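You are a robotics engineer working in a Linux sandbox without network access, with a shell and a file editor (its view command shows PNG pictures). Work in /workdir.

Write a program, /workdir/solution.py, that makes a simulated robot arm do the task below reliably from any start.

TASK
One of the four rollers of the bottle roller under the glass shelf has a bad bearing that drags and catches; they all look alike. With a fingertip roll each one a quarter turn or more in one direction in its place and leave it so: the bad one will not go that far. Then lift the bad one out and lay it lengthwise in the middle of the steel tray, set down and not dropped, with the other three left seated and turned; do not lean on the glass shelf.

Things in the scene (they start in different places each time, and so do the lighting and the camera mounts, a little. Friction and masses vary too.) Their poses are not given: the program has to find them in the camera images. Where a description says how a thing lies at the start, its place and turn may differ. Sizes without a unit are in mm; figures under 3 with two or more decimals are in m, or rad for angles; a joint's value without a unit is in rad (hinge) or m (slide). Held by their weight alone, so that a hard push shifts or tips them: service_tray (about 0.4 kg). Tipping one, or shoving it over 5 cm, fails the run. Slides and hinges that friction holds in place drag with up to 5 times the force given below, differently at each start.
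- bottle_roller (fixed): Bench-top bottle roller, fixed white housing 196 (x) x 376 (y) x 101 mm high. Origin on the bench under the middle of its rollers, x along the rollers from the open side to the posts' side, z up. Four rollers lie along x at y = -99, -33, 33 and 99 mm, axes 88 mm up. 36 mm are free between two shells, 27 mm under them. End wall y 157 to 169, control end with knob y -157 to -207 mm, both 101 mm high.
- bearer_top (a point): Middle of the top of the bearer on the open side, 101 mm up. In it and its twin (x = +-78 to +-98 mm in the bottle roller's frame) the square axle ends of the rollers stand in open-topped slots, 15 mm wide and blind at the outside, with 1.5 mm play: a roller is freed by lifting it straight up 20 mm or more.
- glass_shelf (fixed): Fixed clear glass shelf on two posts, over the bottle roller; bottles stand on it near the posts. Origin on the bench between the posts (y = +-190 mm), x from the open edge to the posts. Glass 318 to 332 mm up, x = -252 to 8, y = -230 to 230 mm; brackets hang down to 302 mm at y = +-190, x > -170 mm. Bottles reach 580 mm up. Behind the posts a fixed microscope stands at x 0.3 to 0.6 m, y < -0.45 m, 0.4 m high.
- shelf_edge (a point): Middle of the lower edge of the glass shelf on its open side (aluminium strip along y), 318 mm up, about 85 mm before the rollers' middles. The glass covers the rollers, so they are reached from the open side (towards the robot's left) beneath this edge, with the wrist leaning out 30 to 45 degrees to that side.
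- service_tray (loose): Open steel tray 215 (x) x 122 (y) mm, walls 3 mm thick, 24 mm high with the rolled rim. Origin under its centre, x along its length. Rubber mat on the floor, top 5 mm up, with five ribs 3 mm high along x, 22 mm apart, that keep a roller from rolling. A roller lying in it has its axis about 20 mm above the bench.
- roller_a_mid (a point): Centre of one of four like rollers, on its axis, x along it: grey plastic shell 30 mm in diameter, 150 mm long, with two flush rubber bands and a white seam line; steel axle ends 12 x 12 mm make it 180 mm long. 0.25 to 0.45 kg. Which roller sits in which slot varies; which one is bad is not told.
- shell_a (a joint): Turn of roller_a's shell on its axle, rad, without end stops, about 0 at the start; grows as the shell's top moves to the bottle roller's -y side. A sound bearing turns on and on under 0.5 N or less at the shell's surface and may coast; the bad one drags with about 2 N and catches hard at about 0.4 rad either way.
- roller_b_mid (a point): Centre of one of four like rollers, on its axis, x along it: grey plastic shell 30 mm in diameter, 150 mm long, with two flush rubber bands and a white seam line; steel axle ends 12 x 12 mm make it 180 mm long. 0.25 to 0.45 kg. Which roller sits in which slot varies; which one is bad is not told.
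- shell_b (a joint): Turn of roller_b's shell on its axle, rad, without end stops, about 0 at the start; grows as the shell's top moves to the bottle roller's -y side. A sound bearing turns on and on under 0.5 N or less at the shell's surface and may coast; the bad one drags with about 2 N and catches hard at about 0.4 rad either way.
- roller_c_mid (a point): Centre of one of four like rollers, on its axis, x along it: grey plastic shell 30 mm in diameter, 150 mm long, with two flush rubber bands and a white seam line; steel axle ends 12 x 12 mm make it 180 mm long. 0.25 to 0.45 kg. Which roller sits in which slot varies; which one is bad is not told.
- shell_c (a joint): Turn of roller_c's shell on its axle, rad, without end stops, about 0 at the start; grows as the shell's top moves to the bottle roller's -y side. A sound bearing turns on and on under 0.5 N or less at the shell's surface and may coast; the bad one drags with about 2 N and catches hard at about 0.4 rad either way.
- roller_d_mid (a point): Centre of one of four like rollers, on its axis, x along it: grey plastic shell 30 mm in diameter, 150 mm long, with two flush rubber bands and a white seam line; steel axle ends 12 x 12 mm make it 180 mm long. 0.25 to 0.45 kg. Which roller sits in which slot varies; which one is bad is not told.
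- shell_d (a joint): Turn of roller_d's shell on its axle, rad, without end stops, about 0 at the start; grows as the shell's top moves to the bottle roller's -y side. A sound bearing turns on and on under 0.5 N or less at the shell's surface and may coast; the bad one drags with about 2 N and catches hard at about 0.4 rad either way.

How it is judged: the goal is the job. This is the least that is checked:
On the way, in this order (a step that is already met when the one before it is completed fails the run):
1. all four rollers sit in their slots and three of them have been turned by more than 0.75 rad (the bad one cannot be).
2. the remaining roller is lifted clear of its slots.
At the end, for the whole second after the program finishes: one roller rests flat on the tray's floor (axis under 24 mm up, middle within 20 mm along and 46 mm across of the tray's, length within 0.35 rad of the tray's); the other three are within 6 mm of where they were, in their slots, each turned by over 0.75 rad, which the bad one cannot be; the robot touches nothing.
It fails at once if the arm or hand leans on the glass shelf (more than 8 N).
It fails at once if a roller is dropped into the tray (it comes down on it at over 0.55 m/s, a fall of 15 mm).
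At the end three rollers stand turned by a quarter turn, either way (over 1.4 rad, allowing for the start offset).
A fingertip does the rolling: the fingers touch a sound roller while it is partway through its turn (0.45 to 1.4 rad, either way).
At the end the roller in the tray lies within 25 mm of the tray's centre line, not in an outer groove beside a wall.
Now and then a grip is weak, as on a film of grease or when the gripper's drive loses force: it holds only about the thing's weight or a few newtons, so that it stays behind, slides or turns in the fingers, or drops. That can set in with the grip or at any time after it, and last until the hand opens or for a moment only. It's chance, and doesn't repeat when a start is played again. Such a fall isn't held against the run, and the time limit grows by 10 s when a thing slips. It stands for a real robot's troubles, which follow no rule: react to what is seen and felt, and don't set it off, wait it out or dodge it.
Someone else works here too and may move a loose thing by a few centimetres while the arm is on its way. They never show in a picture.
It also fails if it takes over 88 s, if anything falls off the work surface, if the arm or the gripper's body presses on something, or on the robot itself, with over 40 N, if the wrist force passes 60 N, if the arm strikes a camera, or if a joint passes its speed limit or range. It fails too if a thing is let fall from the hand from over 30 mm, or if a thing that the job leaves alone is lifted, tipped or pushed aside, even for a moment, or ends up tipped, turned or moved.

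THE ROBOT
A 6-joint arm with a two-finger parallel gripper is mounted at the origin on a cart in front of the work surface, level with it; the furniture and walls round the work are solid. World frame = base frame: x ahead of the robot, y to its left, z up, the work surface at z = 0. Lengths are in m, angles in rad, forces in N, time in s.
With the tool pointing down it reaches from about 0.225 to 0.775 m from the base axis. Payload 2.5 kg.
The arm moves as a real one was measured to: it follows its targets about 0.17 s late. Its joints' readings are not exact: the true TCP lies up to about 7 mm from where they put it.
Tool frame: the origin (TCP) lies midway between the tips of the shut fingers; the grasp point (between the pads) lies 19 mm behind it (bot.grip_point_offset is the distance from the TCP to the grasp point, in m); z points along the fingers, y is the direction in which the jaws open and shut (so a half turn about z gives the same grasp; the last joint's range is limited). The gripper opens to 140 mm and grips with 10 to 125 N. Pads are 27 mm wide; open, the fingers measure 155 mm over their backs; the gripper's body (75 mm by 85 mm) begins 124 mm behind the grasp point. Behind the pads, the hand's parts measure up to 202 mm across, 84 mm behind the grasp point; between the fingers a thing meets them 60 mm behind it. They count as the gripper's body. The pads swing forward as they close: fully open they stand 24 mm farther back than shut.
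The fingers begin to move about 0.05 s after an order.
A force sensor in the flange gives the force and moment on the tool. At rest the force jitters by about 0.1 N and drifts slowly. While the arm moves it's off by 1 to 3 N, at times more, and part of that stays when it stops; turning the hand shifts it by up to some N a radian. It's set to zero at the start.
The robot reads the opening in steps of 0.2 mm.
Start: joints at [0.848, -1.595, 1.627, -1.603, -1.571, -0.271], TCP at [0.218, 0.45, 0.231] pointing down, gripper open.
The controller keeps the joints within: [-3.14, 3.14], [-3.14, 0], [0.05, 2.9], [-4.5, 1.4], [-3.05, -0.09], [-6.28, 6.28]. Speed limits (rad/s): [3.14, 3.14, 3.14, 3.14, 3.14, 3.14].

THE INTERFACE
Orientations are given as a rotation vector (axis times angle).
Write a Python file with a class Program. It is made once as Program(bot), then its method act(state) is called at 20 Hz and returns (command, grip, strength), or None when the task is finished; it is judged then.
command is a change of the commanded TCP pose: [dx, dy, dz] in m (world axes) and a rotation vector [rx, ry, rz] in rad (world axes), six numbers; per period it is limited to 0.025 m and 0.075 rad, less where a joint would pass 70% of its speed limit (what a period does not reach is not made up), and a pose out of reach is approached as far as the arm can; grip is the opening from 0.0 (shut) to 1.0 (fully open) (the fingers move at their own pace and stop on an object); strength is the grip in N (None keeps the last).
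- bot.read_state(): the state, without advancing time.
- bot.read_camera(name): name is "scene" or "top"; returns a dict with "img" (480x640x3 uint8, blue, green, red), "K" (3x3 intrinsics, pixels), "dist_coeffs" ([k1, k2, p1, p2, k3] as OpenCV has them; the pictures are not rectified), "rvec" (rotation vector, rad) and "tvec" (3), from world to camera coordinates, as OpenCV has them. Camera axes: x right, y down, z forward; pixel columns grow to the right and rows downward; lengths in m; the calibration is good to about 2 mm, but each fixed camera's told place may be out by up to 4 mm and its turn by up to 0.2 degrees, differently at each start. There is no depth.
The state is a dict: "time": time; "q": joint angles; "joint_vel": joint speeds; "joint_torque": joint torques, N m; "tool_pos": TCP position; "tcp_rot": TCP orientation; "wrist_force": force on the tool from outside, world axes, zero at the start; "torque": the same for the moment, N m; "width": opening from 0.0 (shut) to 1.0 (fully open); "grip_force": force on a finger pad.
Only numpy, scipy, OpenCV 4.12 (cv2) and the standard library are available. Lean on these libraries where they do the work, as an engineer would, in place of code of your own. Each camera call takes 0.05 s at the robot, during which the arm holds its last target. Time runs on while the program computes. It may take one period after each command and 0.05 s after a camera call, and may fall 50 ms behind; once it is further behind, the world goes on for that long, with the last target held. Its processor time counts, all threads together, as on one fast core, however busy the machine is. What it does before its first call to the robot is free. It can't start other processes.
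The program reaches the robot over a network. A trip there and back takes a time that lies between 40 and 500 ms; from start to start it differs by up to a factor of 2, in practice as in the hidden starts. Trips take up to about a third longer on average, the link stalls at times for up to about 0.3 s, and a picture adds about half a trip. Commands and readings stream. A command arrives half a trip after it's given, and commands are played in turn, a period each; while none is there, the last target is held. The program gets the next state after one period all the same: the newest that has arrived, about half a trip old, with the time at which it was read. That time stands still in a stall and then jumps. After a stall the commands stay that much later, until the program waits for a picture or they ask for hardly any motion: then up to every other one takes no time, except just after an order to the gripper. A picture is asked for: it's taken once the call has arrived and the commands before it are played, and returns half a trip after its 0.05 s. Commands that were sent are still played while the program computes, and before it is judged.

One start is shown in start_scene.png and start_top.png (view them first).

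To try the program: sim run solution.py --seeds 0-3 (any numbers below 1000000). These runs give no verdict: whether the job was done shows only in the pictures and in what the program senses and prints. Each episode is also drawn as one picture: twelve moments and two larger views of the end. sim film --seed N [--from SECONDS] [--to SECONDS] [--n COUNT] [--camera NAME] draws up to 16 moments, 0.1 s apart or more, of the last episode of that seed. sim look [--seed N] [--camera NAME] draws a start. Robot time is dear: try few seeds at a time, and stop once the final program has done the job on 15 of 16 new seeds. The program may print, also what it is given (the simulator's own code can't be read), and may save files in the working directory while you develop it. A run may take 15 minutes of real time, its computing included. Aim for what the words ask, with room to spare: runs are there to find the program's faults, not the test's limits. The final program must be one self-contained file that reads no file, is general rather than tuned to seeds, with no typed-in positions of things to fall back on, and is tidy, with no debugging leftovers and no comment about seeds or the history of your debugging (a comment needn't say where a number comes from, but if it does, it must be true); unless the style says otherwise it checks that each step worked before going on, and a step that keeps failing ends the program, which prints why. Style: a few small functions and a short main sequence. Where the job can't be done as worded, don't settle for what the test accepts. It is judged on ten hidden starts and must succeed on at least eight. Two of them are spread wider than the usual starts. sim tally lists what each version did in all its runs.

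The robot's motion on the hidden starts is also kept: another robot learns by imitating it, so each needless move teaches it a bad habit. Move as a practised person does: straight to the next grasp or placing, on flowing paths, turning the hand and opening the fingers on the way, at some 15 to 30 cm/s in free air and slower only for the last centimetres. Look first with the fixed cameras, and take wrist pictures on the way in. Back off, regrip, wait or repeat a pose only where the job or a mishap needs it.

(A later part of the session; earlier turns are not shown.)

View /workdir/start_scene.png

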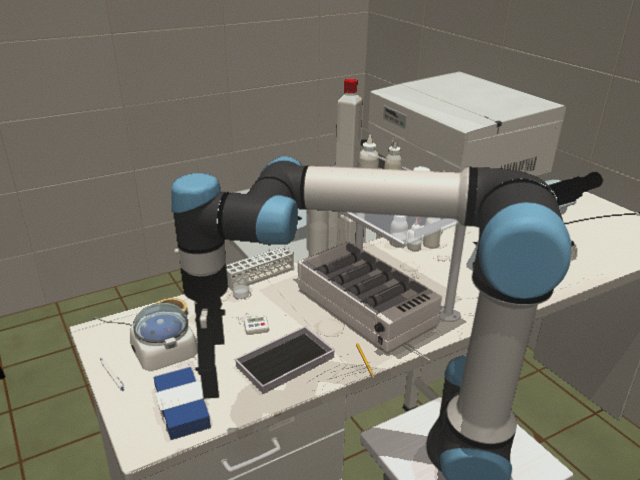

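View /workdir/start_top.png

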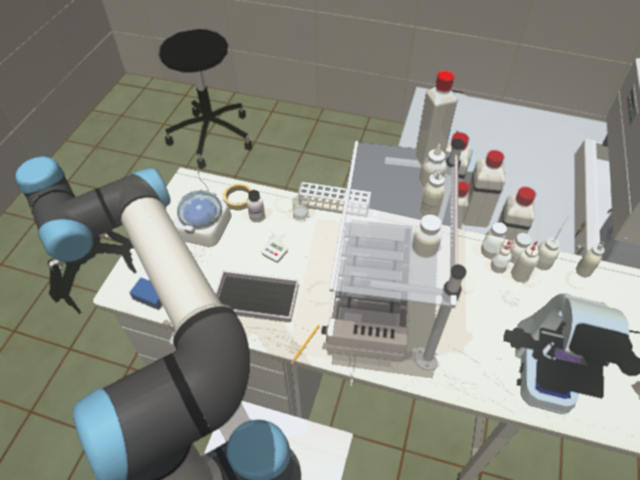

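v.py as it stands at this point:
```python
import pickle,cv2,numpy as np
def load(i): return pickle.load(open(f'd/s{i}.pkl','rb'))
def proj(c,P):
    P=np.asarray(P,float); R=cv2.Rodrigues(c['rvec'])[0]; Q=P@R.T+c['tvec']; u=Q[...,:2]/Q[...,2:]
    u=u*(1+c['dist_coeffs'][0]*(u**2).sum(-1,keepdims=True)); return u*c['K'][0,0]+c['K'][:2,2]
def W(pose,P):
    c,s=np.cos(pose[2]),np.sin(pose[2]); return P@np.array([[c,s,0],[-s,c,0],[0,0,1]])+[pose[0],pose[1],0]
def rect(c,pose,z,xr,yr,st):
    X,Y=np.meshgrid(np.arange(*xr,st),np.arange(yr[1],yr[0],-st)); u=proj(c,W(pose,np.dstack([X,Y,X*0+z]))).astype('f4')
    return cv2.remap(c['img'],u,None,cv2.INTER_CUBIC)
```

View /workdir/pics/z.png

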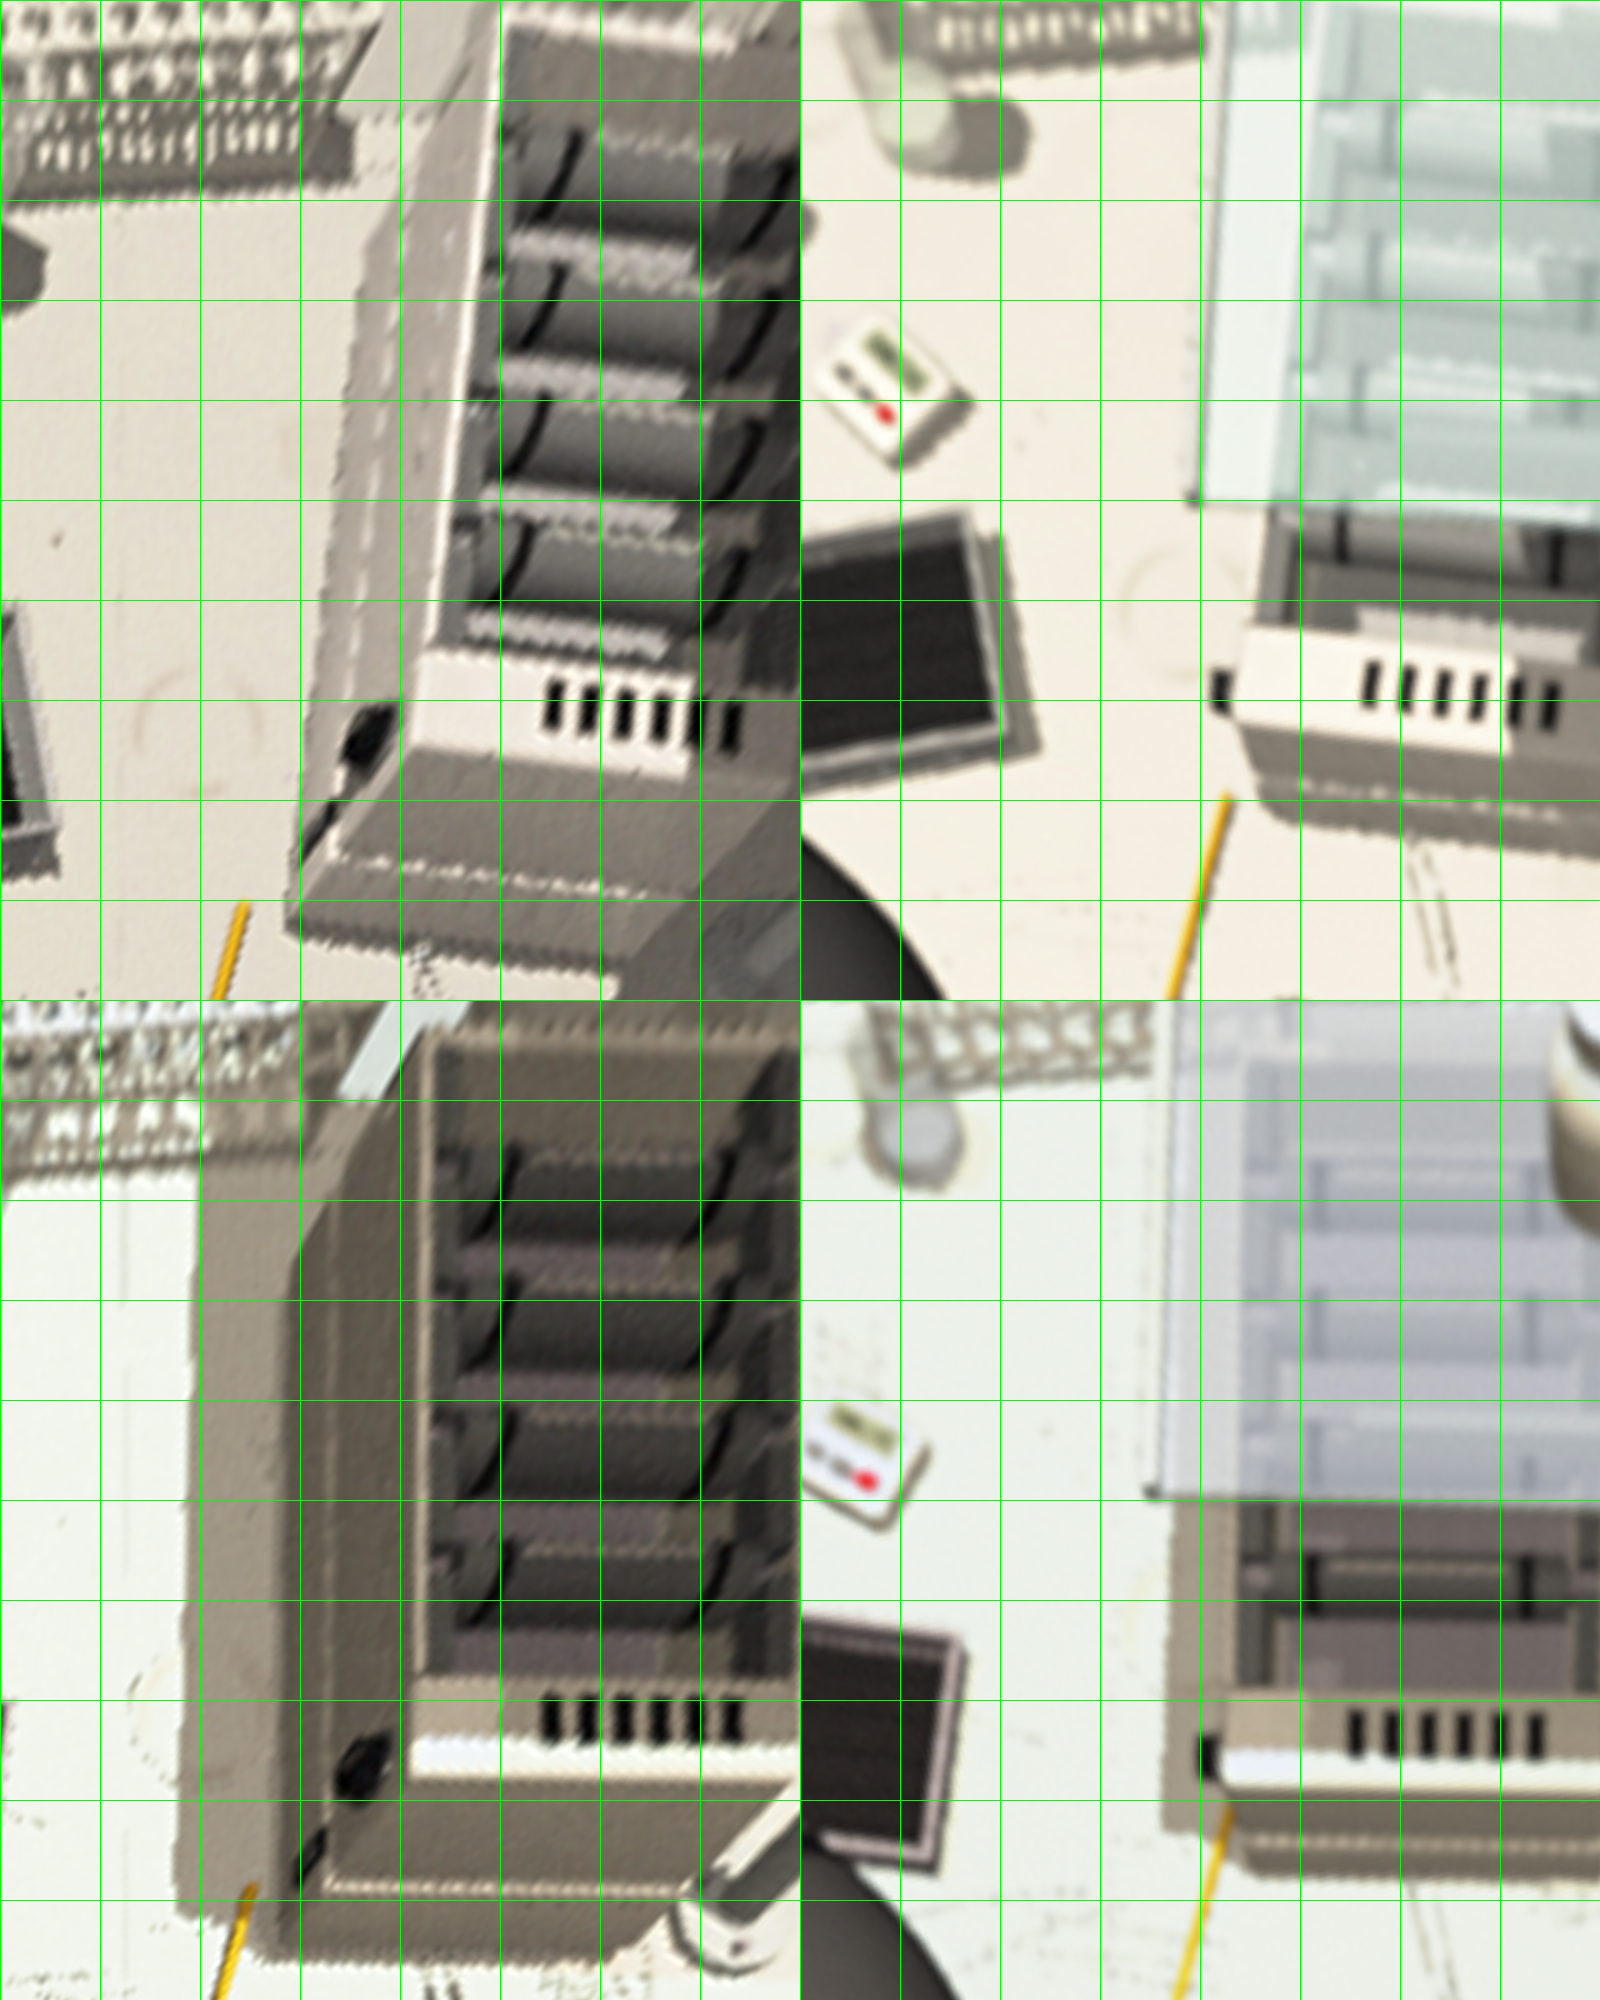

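```bash
cd /workdir; cat > fk.py <<'E'
import numpy as np
from scipy.spatial.transform import Rotation as Ro
from scipy.optimize import least_squares
def fk(q,d=(.1625,0,0,.1333,.0997,.0996),a=(0,-.425,-.3922,0,0,0)):
    T=np.diag([-1.,-1,1,1]);out=[]
    for qi,di,ai,al in zip(q,d,a,(np.pi/2,0,0,np.pi/2,-np.pi/2,0)):
        c,s,ca,sa=np.cos(qi),np.sin(qi),np.cos(al),np.sin(al)
        T=T@np.array([[c,-s*ca,s*sa,ai*c],[s,c*ca,-c*sa,ai*s],[0,sa,ca,di],[0,0,0,1]]);out.append(T)
    return out
q0=np.array([ 0.847692, -1.5945  ,  1.627212, -1.6035  , -1.5708  , -0.27132 ])
if __name__=='__main__':
    print(fk(q0)[-1].round(4)); print(fk(q0,(.0892,0,0,.10915,.09465,.0823))[-1].round(4)); print(Ro.from_rotvec([2.66254949,1.66745243,0]).as_matrix().round(3))
E
python3 fk.py
cat > t3.py <<'E'
from v import *
from scipy.optimize import minimize
import time
def lg(c): return np.log(cv2.GaussianBlur(cv2.cvtColor(c['img'],cv2.COLOR_BGR2GRAY).astype('f4'),(0,0),.6)+8)
from scipy.ndimage import map_coordinates as mc
def samp(c,P):
    u=proj(c,P); return mc(c['L'],[u[...,1],u[...,0]],order=1)
def model(x0=-.032,y0=-.179,pit=.018,b=.054,hl=.012):
    dk=[];lt=[]
    for k in range(6):
        for s in(-1,1):
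            for y in(-.007,0,.007): dk.append([x0+k*pit,y0+y,.1015]); lt.append([x0+k*pit+s*.009,y0+y,.1015])
            dk.append([x0+k*pit,y0+s*(hl-.003),.1015]); lt.append([x0+k*pit,y0+s*(hl+.003),.1015])
    n=len(dk)
    for y in(-.099,-.033,.033,.099):
        for x in(-b,b):
            for a in np.linspace(-.1,1.5,5):
                for s in(-1,1):
                    p=np.array([x,y-.015*np.sin(a),.088+.015*np.cos(a)]); dk.append(p); lt.append(p+[s*.007,0,0])
    return np.array(dk),np.array(lt),n
def sc(c,pose,m): return np.clip(samp(c,W(pose,m[1]))-samp(c,W(pose,m[0])),-1,1).mean()
res=[];m=model();avg={'scene':0,'top':0}
for i in range(16):
    d=load(i)
    for k in('scene','top'): d[k]['L']=lg(d[k])
    best=(-1,)
    c=d['top']
    X,Y=np.meshgrid(np.arange(.47,.63,.003),np.arange(-.16,.06,.003)); G=np.stack([X.ravel(),Y.ravel(),0*X.ravel()],1)
    for a in -np.pi/2+np.arange(-.3,.3,.04):
        s=(samp(c,W((0,0,a),m[1][:m[2]])+G[:,None])-samp(c,W((0,0,a),m[0][:m[2]])+G[:,None])).mean(1);j=s.argmax()
        if s[j]>best[0]:best=(s[j],*G[j,:2],a)
    out=[]
    for k in('scene','top'):
        rs=[minimize(lambda p:-sc(d[k],p,m),np.array(best[1:])+e,method='Nelder-Mead',options=dict(initial_simplex=np.array(best[1:])+e+np.vstack([[0,0,0],np.diag([.003,.003,.015])]),xatol=1e-4)) for e in([0,0,0],[0,.004,.02],[0,-.004,-.02],[0,.004,0],[0,-.004,0])]
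        r=min(rs,key=lambda r:r.fun);out.append(r.x); avg[k]=avg[k]+rect(d[k],r.x,.101,(-.125,.125),(-.25,.2),.0005)/16.
        print(r.x.round(4),round(-r.fun,2),end=' ')
    print(((out[0]-out[1])*1e3).round(1)); res.append(out)
np.save('d/poses.npy',res)
im=np.hstack([avg['scene'],avg['top']]);im=(255*(im/255)**.7).astype('u1')
for k in range(0,1000,50): cv2.line(im,(k,0),(k,8),(0,0,255),1); cv2.line(im,(0,k),(8,k),(0,0,255),1)
cv2.imwrite('pics/z.png',im)
res=np.array(res)
from itertools import product
DD=[load(i) for i in range(16)]
for d in DD:
    for k in('scene','top'): d[k]['L']=lg(d[k])
for j,k in enumerate(('scene','top')):
    f=lambda p:-sum(sc(d[k],res[i,j],model(*p)) for i,d in enumerate(DD))
    print(minimize(f,[-.032,-.179,.018,.054,.012],method='Nelder-Mead').x)
E
python3 t3.py
```

View /workdir/pics/z.png

```text
[[ 0.8997 -0.4366 -0.      0.2188]
 [-0.4366 -0.8997 -0.      0.4493]
 [ 0.      0.     -1.      0.475 ]
 [ 0.      0.      0.      1.    ]]
[[ 0.8997 -0.4366 -0.      0.2335]
 [-0.4366 -0.8997 -0.      0.4295]
 [ 0.      0.     -1.      0.419 ]
 [ 0.      0.      0.      1.    ]]
[[ 0.437  0.9    0.   ]
 [ 0.9   -0.437 -0.   ]
 [-0.     0.    -1.   ]]
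[ 0.5613 -0.0816 -1.3673] 0.38 [ 0.5741 -0.0848 -1.3708] 0.43 [-12.8   3.2   3.5]
[ 0.5383 -0.0847 -1.4158] 0.68 [ 0.5358 -0.0862 -1.4167] 0.47 [2.5 1.6 0.9]
[ 0.5714 -0.1267 -1.6817] 0.77 [ 0.5818 -0.1364 -1.679 ] 0.45 [-10.5   9.7  -2.7]
[ 0.5434 -0.136  -1.5372] 0.68 [ 0.5377 -0.1372 -1.5408] 0.46 [5.7 1.2 3.6]
[ 0.5917 -0.1187 -1.6621] 0.49 [ 0.5852 -0.1237 -1.6764] 0.46 [ 6.5  5.  14.3]
[ 0.5696 -0.1074 -1.5773] 0.74 [ 0.5617 -0.1111 -1.5809] 0.47 [7.8 3.7 3.6]
[ 0.5806 -0.1378 -1.5706] 0.49 [ 0.5741 -0.1374 -1.5715] 0.32 [ 6.5 -0.4  0.9]
[ 0.5865 -0.0883 -1.5553] 0.4 [ 0.5941 -0.0892 -1.5515] 0.44 [-7.6  0.9 -3.8]
[ 0.5478 -0.0961 -1.4596] 0.39 [ 0.5372 -0.0946 -1.4621] 0.47 [10.5 -1.6  2.5]
[ 0.5465 -0.0981 -1.4651] 0.69 [ 0.5533 -0.1023 -1.4663] 0.46 [-6.8  4.2  1.2]
[ 0.5807 -0.1401 -1.57  ] 0.44 [ 0.5796 -0.1411 -1.5719] 0.34 [1.1 0.9 1.9]
[ 0.5779 -0.1158 -1.687 ] 0.75 [ 0.5762 -0.12   -1.6912] 0.44 [1.6 4.3 4.2]
[ 0.5536 -0.0983 -1.5598] 0.73 [ 0.5504 -0.0948 -1.5615] 0.45 [ 3.2 -3.5  1.6]
[ 0.5897 -0.1217 -1.4928] 0.63 [ 0.5913 -0.1199 -1.4942] 0.27 [-1.7 -1.7  1.4]
[ 0.564  -0.1292 -1.3984] 0.38 [ 0.5603 -0.1274 -1.3994] 0.46 [ 3.7 -1.8  1. ]
[ 0.5556 -0.0954 -1.5877] 0.76 [ 0.5604 -0.0935 -1.5838] 0.32 [-4.7 -1.9 -3.9]
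[-0.03168874 -0.18021424  0.01807363  0.05403724  0.01143375]
[-0.03183506 -0.17930502  0.01803133  0.05379693  0.01099367]
```

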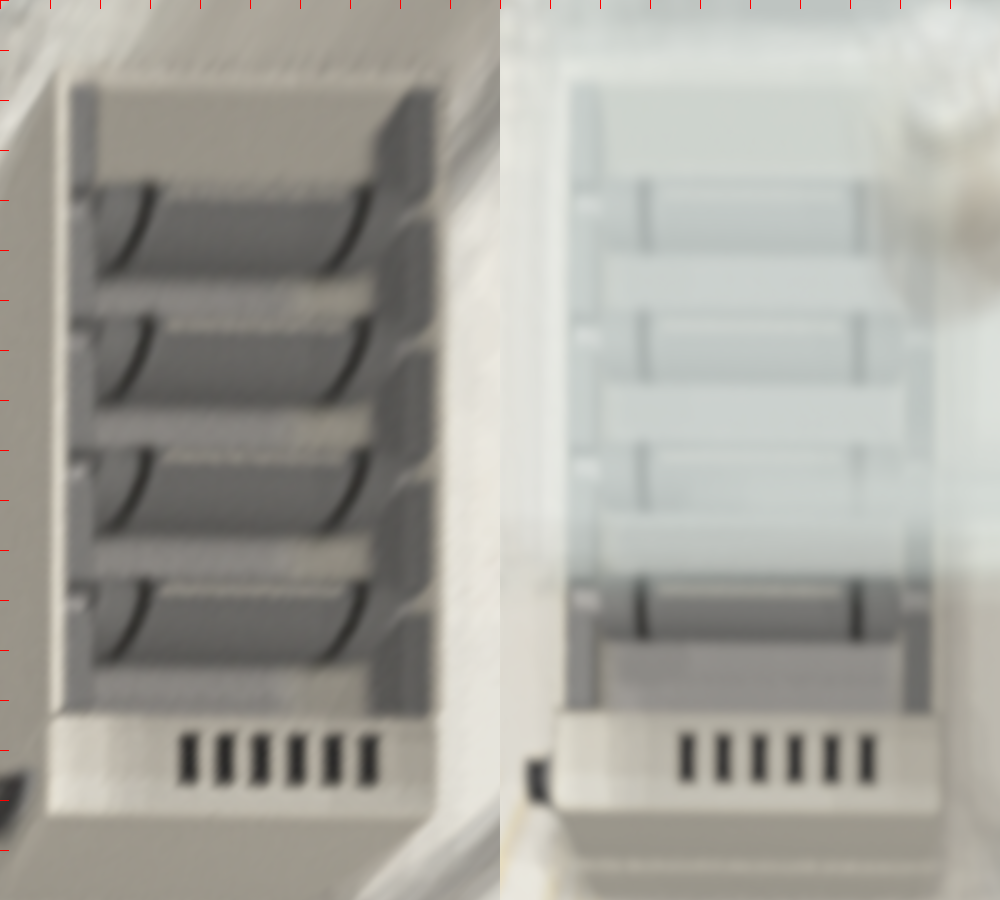

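```bash
cd /workdir; cat > t4.py <<'E'
from fk import *
def ik(p,R):
    Rf=R@Ro.from_rotvec([0,0,-np.pi/2]).as_matrix() 
    def f(q):
        T=fk(q)[-1]; return np.r_[T[:3,3]+.244*T[:3,2]-p,Ro.from_matrix(T[:3,:3]@Rf.T).as_rotvec()]
    return least_squares(f,q0).x
print(ik(np.array([.2183,.4498,.2312]),Ro.from_rotvec([2.66254949,1.66745243,0]).as_matrix()))
def sd(P):
    return np.linalg.norm(np.maximum(0,np.maximum([-.085,-.23,.318]-P,P-[.175,.23,.332])),axis=-1).min()
for tilt in(35,40,45):
  t=np.radians(tilt)
  for pose in([.54,-.14,-1.8],[.6,-.08,-1.3],[.57,-.11,-1.57]):
    H=Ro.from_rotvec([0,0,pose[2]]).as_matrix();o=np.r_[pose[:2],0]
    R=H@np.array([[-np.cos(t),0,np.sin(t)],[0,1,0],[-np.sin(t),0,-np.cos(t)]])
    for y in(-.12,.12):
        p=o+H@[.01,y,.135];q=ik(p,R);F=[T[:3,3] for T in fk(q)];Z=fk(q)
        seg=lambda a,b:sd((np.linspace(a,b,30)-o)@H)
        n=Z[1][:3,2]
        print(tilt,pose,y,q.round(2),'body %.3f w3 %.3f w2 %.3f w1 %.3f fore %.3f up %.3f'%(seg(p-.143*R[:,2],F[5]),seg(F[5],F[4]),seg(F[4],F[3]),seg(F[3],F[2]-.05*n),seg(F[2],F[1]),seg(F[0]+.138*n,F[1]+.138*n)))
for p in([.33,.25,.02],[.45,.15,.02],[.33,.35,.02]):
  for yaw in(-1.2,-1.95):
    H=Ro.from_rotvec([0,0,yaw]).as_matrix();R=H@np.array([[-np.cos(t),0,np.sin(t)],[0,1,0],[-np.sin(t),0,-np.cos(t)]]);print(p,ik(np.array(p),R).round(2))
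E
python3 t4.py
cat > t5.py <<'E'
from v import *
T=[]
for i in range(16):
    d=load(i); T.append(np.vstack([rect(d[k],(0,0,-np.pi/2),.005,(-.5,0),(.25,.6),.0015) for k in('scene','top')]))
cv2.imwrite('pics/z.png',np.vstack([np.hstack(T[i:i+5]) for i in (0,5,10)]))
E
python3 t5.py
```

View /workdir/pics/z.png

```text
[ 0.84908255 -1.59390251  1.62599977 -1.60289191 -1.57080197 -3.4115221 ]
35 [0.54, -0.14, -1.8] -0.12 [-0.14 -1.58  2.01 -1.94 -2.18  1.68] body 0.027 w3 0.045 w2 0.130 w1 0.091 fore 0.091 up 0.348
35 [0.54, -0.14, -1.8] 0.12 [-0.17 -1.05  1.34 -1.82 -2.18  1.64] body 0.027 w3 0.045 w2 0.131 w1 0.089 fore 0.089 up 0.221
35 [0.6, -0.08, -1.3] -0.12 [-0.15 -1.61  2.14 -2.38 -2.12  1.07] body 0.027 w3 0.045 w2 0.132 w1 0.068 fore 0.068 up 0.393
35 [0.6, -0.08, -1.3] 0.12 [-0.   -1.08  1.44 -2.12 -2.16  1.24] body 0.027 w3 0.045 w2 0.132 w1 0.066 fore 0.066 up 0.306
35 [0.57, -0.11, -1.57] -0.12 [-0.13 -1.6   2.07 -2.14 -2.18  1.42] body 0.027 w3 0.045 w2 0.132 w1 0.076 fore 0.076 up 0.365
35 [0.57, -0.11, -1.57] 0.12 [-0.08 -1.06  1.37 -1.94 -2.18  1.47] body 0.027 w3 0.045 w2 0.132 w1 0.079 fore 0.079 up 0.253
40 [0.54, -0.14, -1.8] -0.12 [-0.09 -1.54  2.01 -1.92 -2.26  1.76] body 0.045 w3 0.062 w2 0.136 w1 0.078 fore 0.078 up 0.349
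40 [0.54, -0.14, -1.8] 0.12 [-0.14 -1.03  1.34 -1.8  -2.27  1.69] body 0.045 w3 0.062 w2 0.138 w1 0.074 fore 0.074 up 0.220
40 [0.6, -0.08, -1.3] -0.12 [-0.1  -1.58  2.17 -2.46 -2.21  1.1 ] body 0.045 w3 0.062 w2 0.142 w1 0.054 fore 0.059 up 0.396
40 [0.6, -0.08, -1.3] 0.12 [ 0.03 -1.06  1.47 -2.17 -2.25  1.26] body 0.045 w3 0.062 w2 0.142 w1 0.047 fore 0.051 up 0.309
40 [0.57, -0.11, -1.57] -0.12 [-0.07 -1.57  2.09 -2.15 -2.27  1.47] body 0.045 w3 0.062 w2 0.142 w1 0.060 fore 0.060 up 0.367
40 [0.57, -0.11, -1.57] 0.12 [-0.05 -1.04  1.39 -1.96 -2.27  1.51] body 0.045 w3 0.062 w2 0.142 w1 0.062 fore 0.062 up 0.254
45 [0.54, -0.14, -1.8] -0.12 [-0.04 -1.5   2.01 -1.89 -2.34  1.83] body 0.062 w3 0.078 w2 0.145 w1 0.064 fore 0.064 up 0.347
45 [0.54, -0.14, -1.8] 0.12 [-0.1  -1.    1.33 -1.78 -2.35  1.75] body 0.062 w3 0.078 w2 0.148 w1 0.058 fore 0.058 up 0.217
45 [0.6, -0.08, -1.3] -0.12 [-0.05 -1.55  2.2  -2.53 -2.31  1.13] body 0.062 w3 0.078 w2 0.155 w1 0.041 fore 0.058 up 0.397
45 [0.6, -0.08, -1.3] 0.12 [ 0.07 -1.04  1.5  -2.23 -2.34  1.28] body 0.062 w3 0.078 w2 0.155 w1 0.026 fore 0.046 up 0.311
45 [0.57, -0.11, -1.57] -0.12 [-0.02 -1.53  2.1  -2.16 -2.36  1.54] body 0.062 w3 0.078 w2 0.155 w1 0.044 fore 0.047 up 0.368
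45 [0.57, -0.11, -1.57] 0.12 [-0.01 -1.01  1.4  -1.97 -2.36  1.55] body 0.062 w3 0.078 w2 0.155 w1 0.044 fore 0.047 up 0.254
[0.33, 0.25, 0.02] [ 0.85 -1.25  1.98 -1.87 -2.25  2.2 ]
[0.33, 0.25, 0.02] [ 0.64 -1.05  1.6  -1.42 -1.95  2.73]
[0.45, 0.15, 0.02] [ 0.55 -1.24  2.05 -2.21 -2.34  1.82]
[0.45, 0.15, 0.02] [ 0.4  -1.01  1.55 -1.5  -2.1   2.52]
[0.33, 0.35, 0.02] [ 0.96 -1.07  1.69 -1.68 -2.2   2.33]
[0.33, 0.35, 0.02] [ 0.75 -0.89  1.31 -1.26 -1.88  2.82]
```

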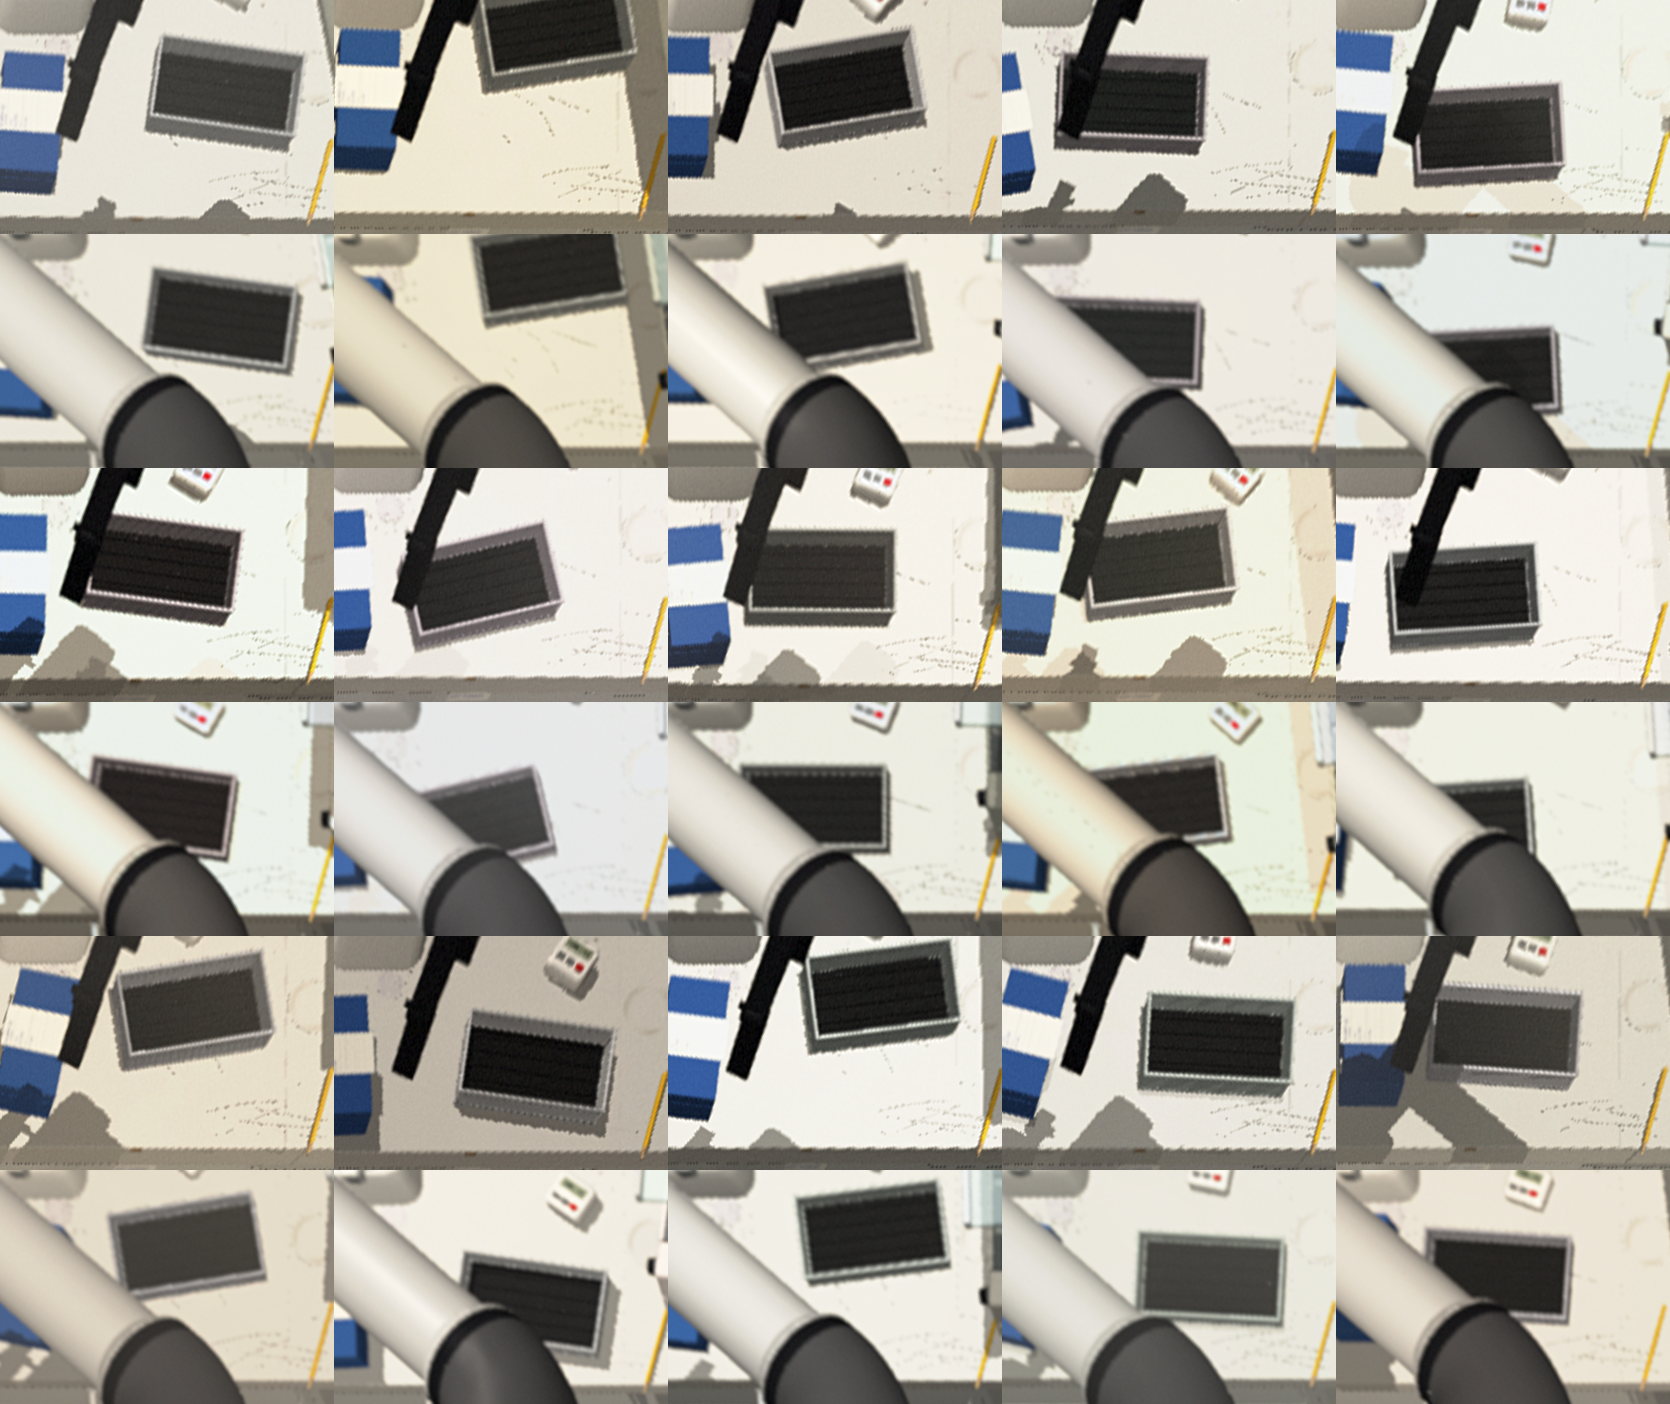

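```bash
cd /workdir; cat > t4.py <<'E'
from fk import *
import sys
def ik(p,R):
    Rf=R@Ro.from_rotvec([0,0,np.pi/2]).as_matrix() 
    w=p-.3436*R[:,2]
    q1=np.arctan2(w[1],w[0])-np.arcsin(.1333/np.hypot(*w[:2]))
    n=np.array([-np.sin(q1),np.cos(q1),0]);u=np.array([np.cos(q1),np.sin(q1),0])
    d5=np.cross(R[:,2],n);d5/=np.linalg.norm(d5)
    if d5@u>0:d5=-d5
    w1=w+.0997*d5; f=w1-.127*n; s=np.array([0,0,.1625])+.006*n
    r=f-s;L=np.linalg.norm(r);a=np.arctan2(r[2],r@u)+np.arccos(np.clip((L*L+.425**2-.392**2)/(2*L*.425),-1,1))
    e=s+.425*(np.cos(a)*u+[0,0,np.sin(a)])
    z=R[:,2]
    return [(p-.143*z,p-.244*z,.0375),(p-.244*z,w+-.02*z,.04),(w,w1+.01*d5,.04),(f-.02*n,f+.12*n,.04),(f,e,.04)]
def sd(P):
    return np.linalg.norm(np.maximum(0,np.maximum([-.085,-.23,.318]-P,P-[.175,.23,.332])),axis=-1).min()
def clr(pose,tilt,roll,pts):
    t=np.radians(tilt);H=Ro.from_rotvec([0,0,pose[2]]).as_matrix();o=np.r_[pose[:2],0]
    R=H@Ro.from_rotvec([np.radians(roll),0,0]).as_matrix()@np.array([[-np.cos(t),0,np.sin(t)],[0,1,0],[-np.sin(t),0,-np.cos(t)]])
    return np.min([[sd((np.linspace(a,b,40)-o)@H)-r for a,b,r in ik(o+H@p,R)] for p in pts],0)
if __name__=='__main__':
  for x in(.01,-.02):
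   for pose in([.58,-.13,-1.75],[.57,-.11,-1.57],[.55,-.08,-1.35],[.56,-.14,-1.35]):
    print(x,pose,'rolls -30,-20,-10,0,10')
    for tilt in(25,30,35,40,45,50,55,60,65):
        print(tilt,end='  ')
        for roll in(-30,-20,-10,0,10):
            c=clr(pose,tilt,roll,[[x,y,z] for y in(-.099,.099) for z in(.086,.12)]);print('%4d(%d)'%(c.min()*1e3,c.argmin()),end=' ')
        print()
E
python3 t4.py
```

```text
0.01 [0.58, -0.13, -1.75] rolls -30,-20,-10,0,10
25   -29(1)  -34(0)  -37(0)  -37(0)  -37(0) 
30    -9(1)  -14(0)  -19(0)  -20(0)  -19(0) 
35     9(3)    4(0)    0(0)   -1(0)  -23(3) 
40    -4(3)    0(3)   -3(3)  -16(3)  -37(3) 
45   -19(3)  -15(3)  -20(3)  -32(3)  -40(3) 
50   -27(3)  -26(3)  -29(3)  -34(3)  -31(3) 
55   -11(3)  -13(3)  -15(3)  -17(3)  -19(3) 
60    -2(4)    2(3)    0(3)   -2(3)   -4(3) 
65     0(4)    7(4)    9(4)    8(4)    6(4) 
0.01 [0.57, -0.11, -1.57] rolls -30,-20,-10,0,10
25   -29(1)  -34(0)  -37(0)  -37(0)  -37(0) 
30    -9(1)  -14(0)  -19(0)  -20(0)  -19(0) 
35     2(3)    4(0)    0(0)  -12(3)  -32(3) 
40   -11(3)   -9(3)  -14(3)  -28(3)  -40(3) 
45   -26(3)  -25(3)  -30(3)  -37(3)  -31(3) 
50   -20(3)  -20(3)  -20(3)  -18(3)  -20(3) 
55    -3(3)   -4(3)   -4(3)   -6(3)   -4(3) 
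60     9(3)    8(3)    7(3)    8(3)   14(3) 
65    22(3)   21(3)   22(3)   25(3)   30(4) 
0.01 [0.55, -0.08, -1.35] rolls -30,-20,-10,0,10
25   -29(1)  -34(0)  -37(0)  -37(0)  -37(0) 
30    -9(1)  -14(0)  -19(0)  -20(0)  -25(3) 
35    -9(3)   -7(3)  -13(3)  -24(3)  -40(3) 
40   -24(3)  -23(3)  -27(3)  -38(3)  -33(3) 
45   -25(3)  -23(3)  -22(3)  -20(3)  -20(3) 
50    -7(3)   -6(3)   -4(3)   -4(3)   -2(3) 
55     7(3)    8(3)    9(3)   12(3)   21(3) 
60    22(3)   23(3)   26(3)   33(3)   45(3) 
65    39(3)   42(3)   48(3)   57(4)   58(4) 
0.01 [0.56, -0.14, -1.35] rolls -30,-20,-10,0,10
25   -29(1)  -34(0)  -37(0)  -37(0)  -37(0) 
30    -9(1)  -14(0)  -19(0)  -20(0)  -29(3) 
35   -18(3)  -16(3)  -19(3)  -26(3)  -40(3) 
40   -25(3)  -23(3)  -26(3)  -26(3)  -23(3) 
45   -15(3)  -12(3)  -10(3)   -8(3)   -8(3) 
50     3(3)    4(3)    5(3)    6(3)   12(3) 
55    17(3)   19(3)   22(3)   27(3)   37(3) 
60    35(3)   38(3)   43(3)   52(3)   63(3) 
65    56(3)   61(3)   69(3)   75(4)   76(4) 
-0.02 [0.58, -0.13, -1.75] rolls -30,-20,-10,0,10
25   -24(4)   -7(0)  -11(0)  -12(0)  -11(0) 
30   -12(4)   10(0)    6(0)    5(0)   -7(3) 
35    -3(4)   16(3)   13(3)    1(3)  -19(3) 
40    -2(3)    2(3)    0(3)  -12(3)  -33(3) 
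45    -8(3)   -6(3)   -9(3)  -18(3)  -27(3) 
50     0(3)    0(3)   -3(3)   -7(3)   -9(3) 
55     3(4)   14(3)   11(3)    9(3)    8(3) 
60     6(4)   21(4)   25(4)   24(4)   21(4) 
65     9(4)   22(4)   28(4)   28(4)   27(4) 
-0.02 [0.57, -0.11, -1.57] rolls -30,-20,-10,0,10
25    -1(1)   -7(0)  -11(0)  -12(0)  -11(0) 
30    17(3)   10(0)    6(0)    5(3)  -14(3) 
35     5(3)    9(3)    4(3)   -8(3)  -29(3) 
40    -7(3)   -3(3)   -8(3)  -20(3)  -30(3) 
45    -7(3)   -6(3)   -9(3)  -12(3)  -12(3) 
50     5(3)    5(3)    4(3)    3(3)    2(3) 
55    22(3)   20(3)   20(3)   18(3)   17(3) 
60    36(3)   35(3)   33(3)   32(3)   33(3) 
65    50(3)   48(3)   46(3)   46(3)   49(3) 
-0.02 [0.55, -0.08, -1.35] rolls -30,-20,-10,0,10
25    -1(1)   -7(0)  -11(0)  -12(0)  -11(0) 
30     8(3)   10(0)    6(3)   -5(3)  -22(3) 
35    -4(3)   -1(3)   -6(3)  -16(3)  -32(3) 
40    -8(3)   -6(3)   -9(3)  -14(3)  -13(3) 
45     0(3)    1(3)    2(3)    2(3)    3(3) 
50    17(3)   18(3)   19(3)   19(3)   20(3) 
55    33(3)   33(3)   34(3)   34(3)   39(3) 
60    47(3)   47(3)   49(3)   52(3)   61(3) 
65    61(3)   63(3)   66(3)   72(3)   79(4) 
-0.02 [0.56, -0.14, -1.35] rolls -30,-20,-10,0,10
25    -1(1)   -7(0)  -11(0)  -12(0)  -12(3) 
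30     1(3)    4(3)    1(3)   -6(3)  -27(3) 
35    -5(3)   -2(3)   -6(3)  -15(3)  -19(3) 
40    -5(3)   -2(3)   -2(3)   -2(3)    0(3) 
45     9(3)   11(3)   13(3)   15(3)   15(3) 
50    27(3)   29(3)   30(3)   30(3)   33(3) 
55    42(3)   43(3)   45(3)   48(3)   55(3) 
60    57(3)   59(3)   63(3)   69(3)   78(3) 
65    75(3)   78(3)   84(3)   92(3)   97(4)
```

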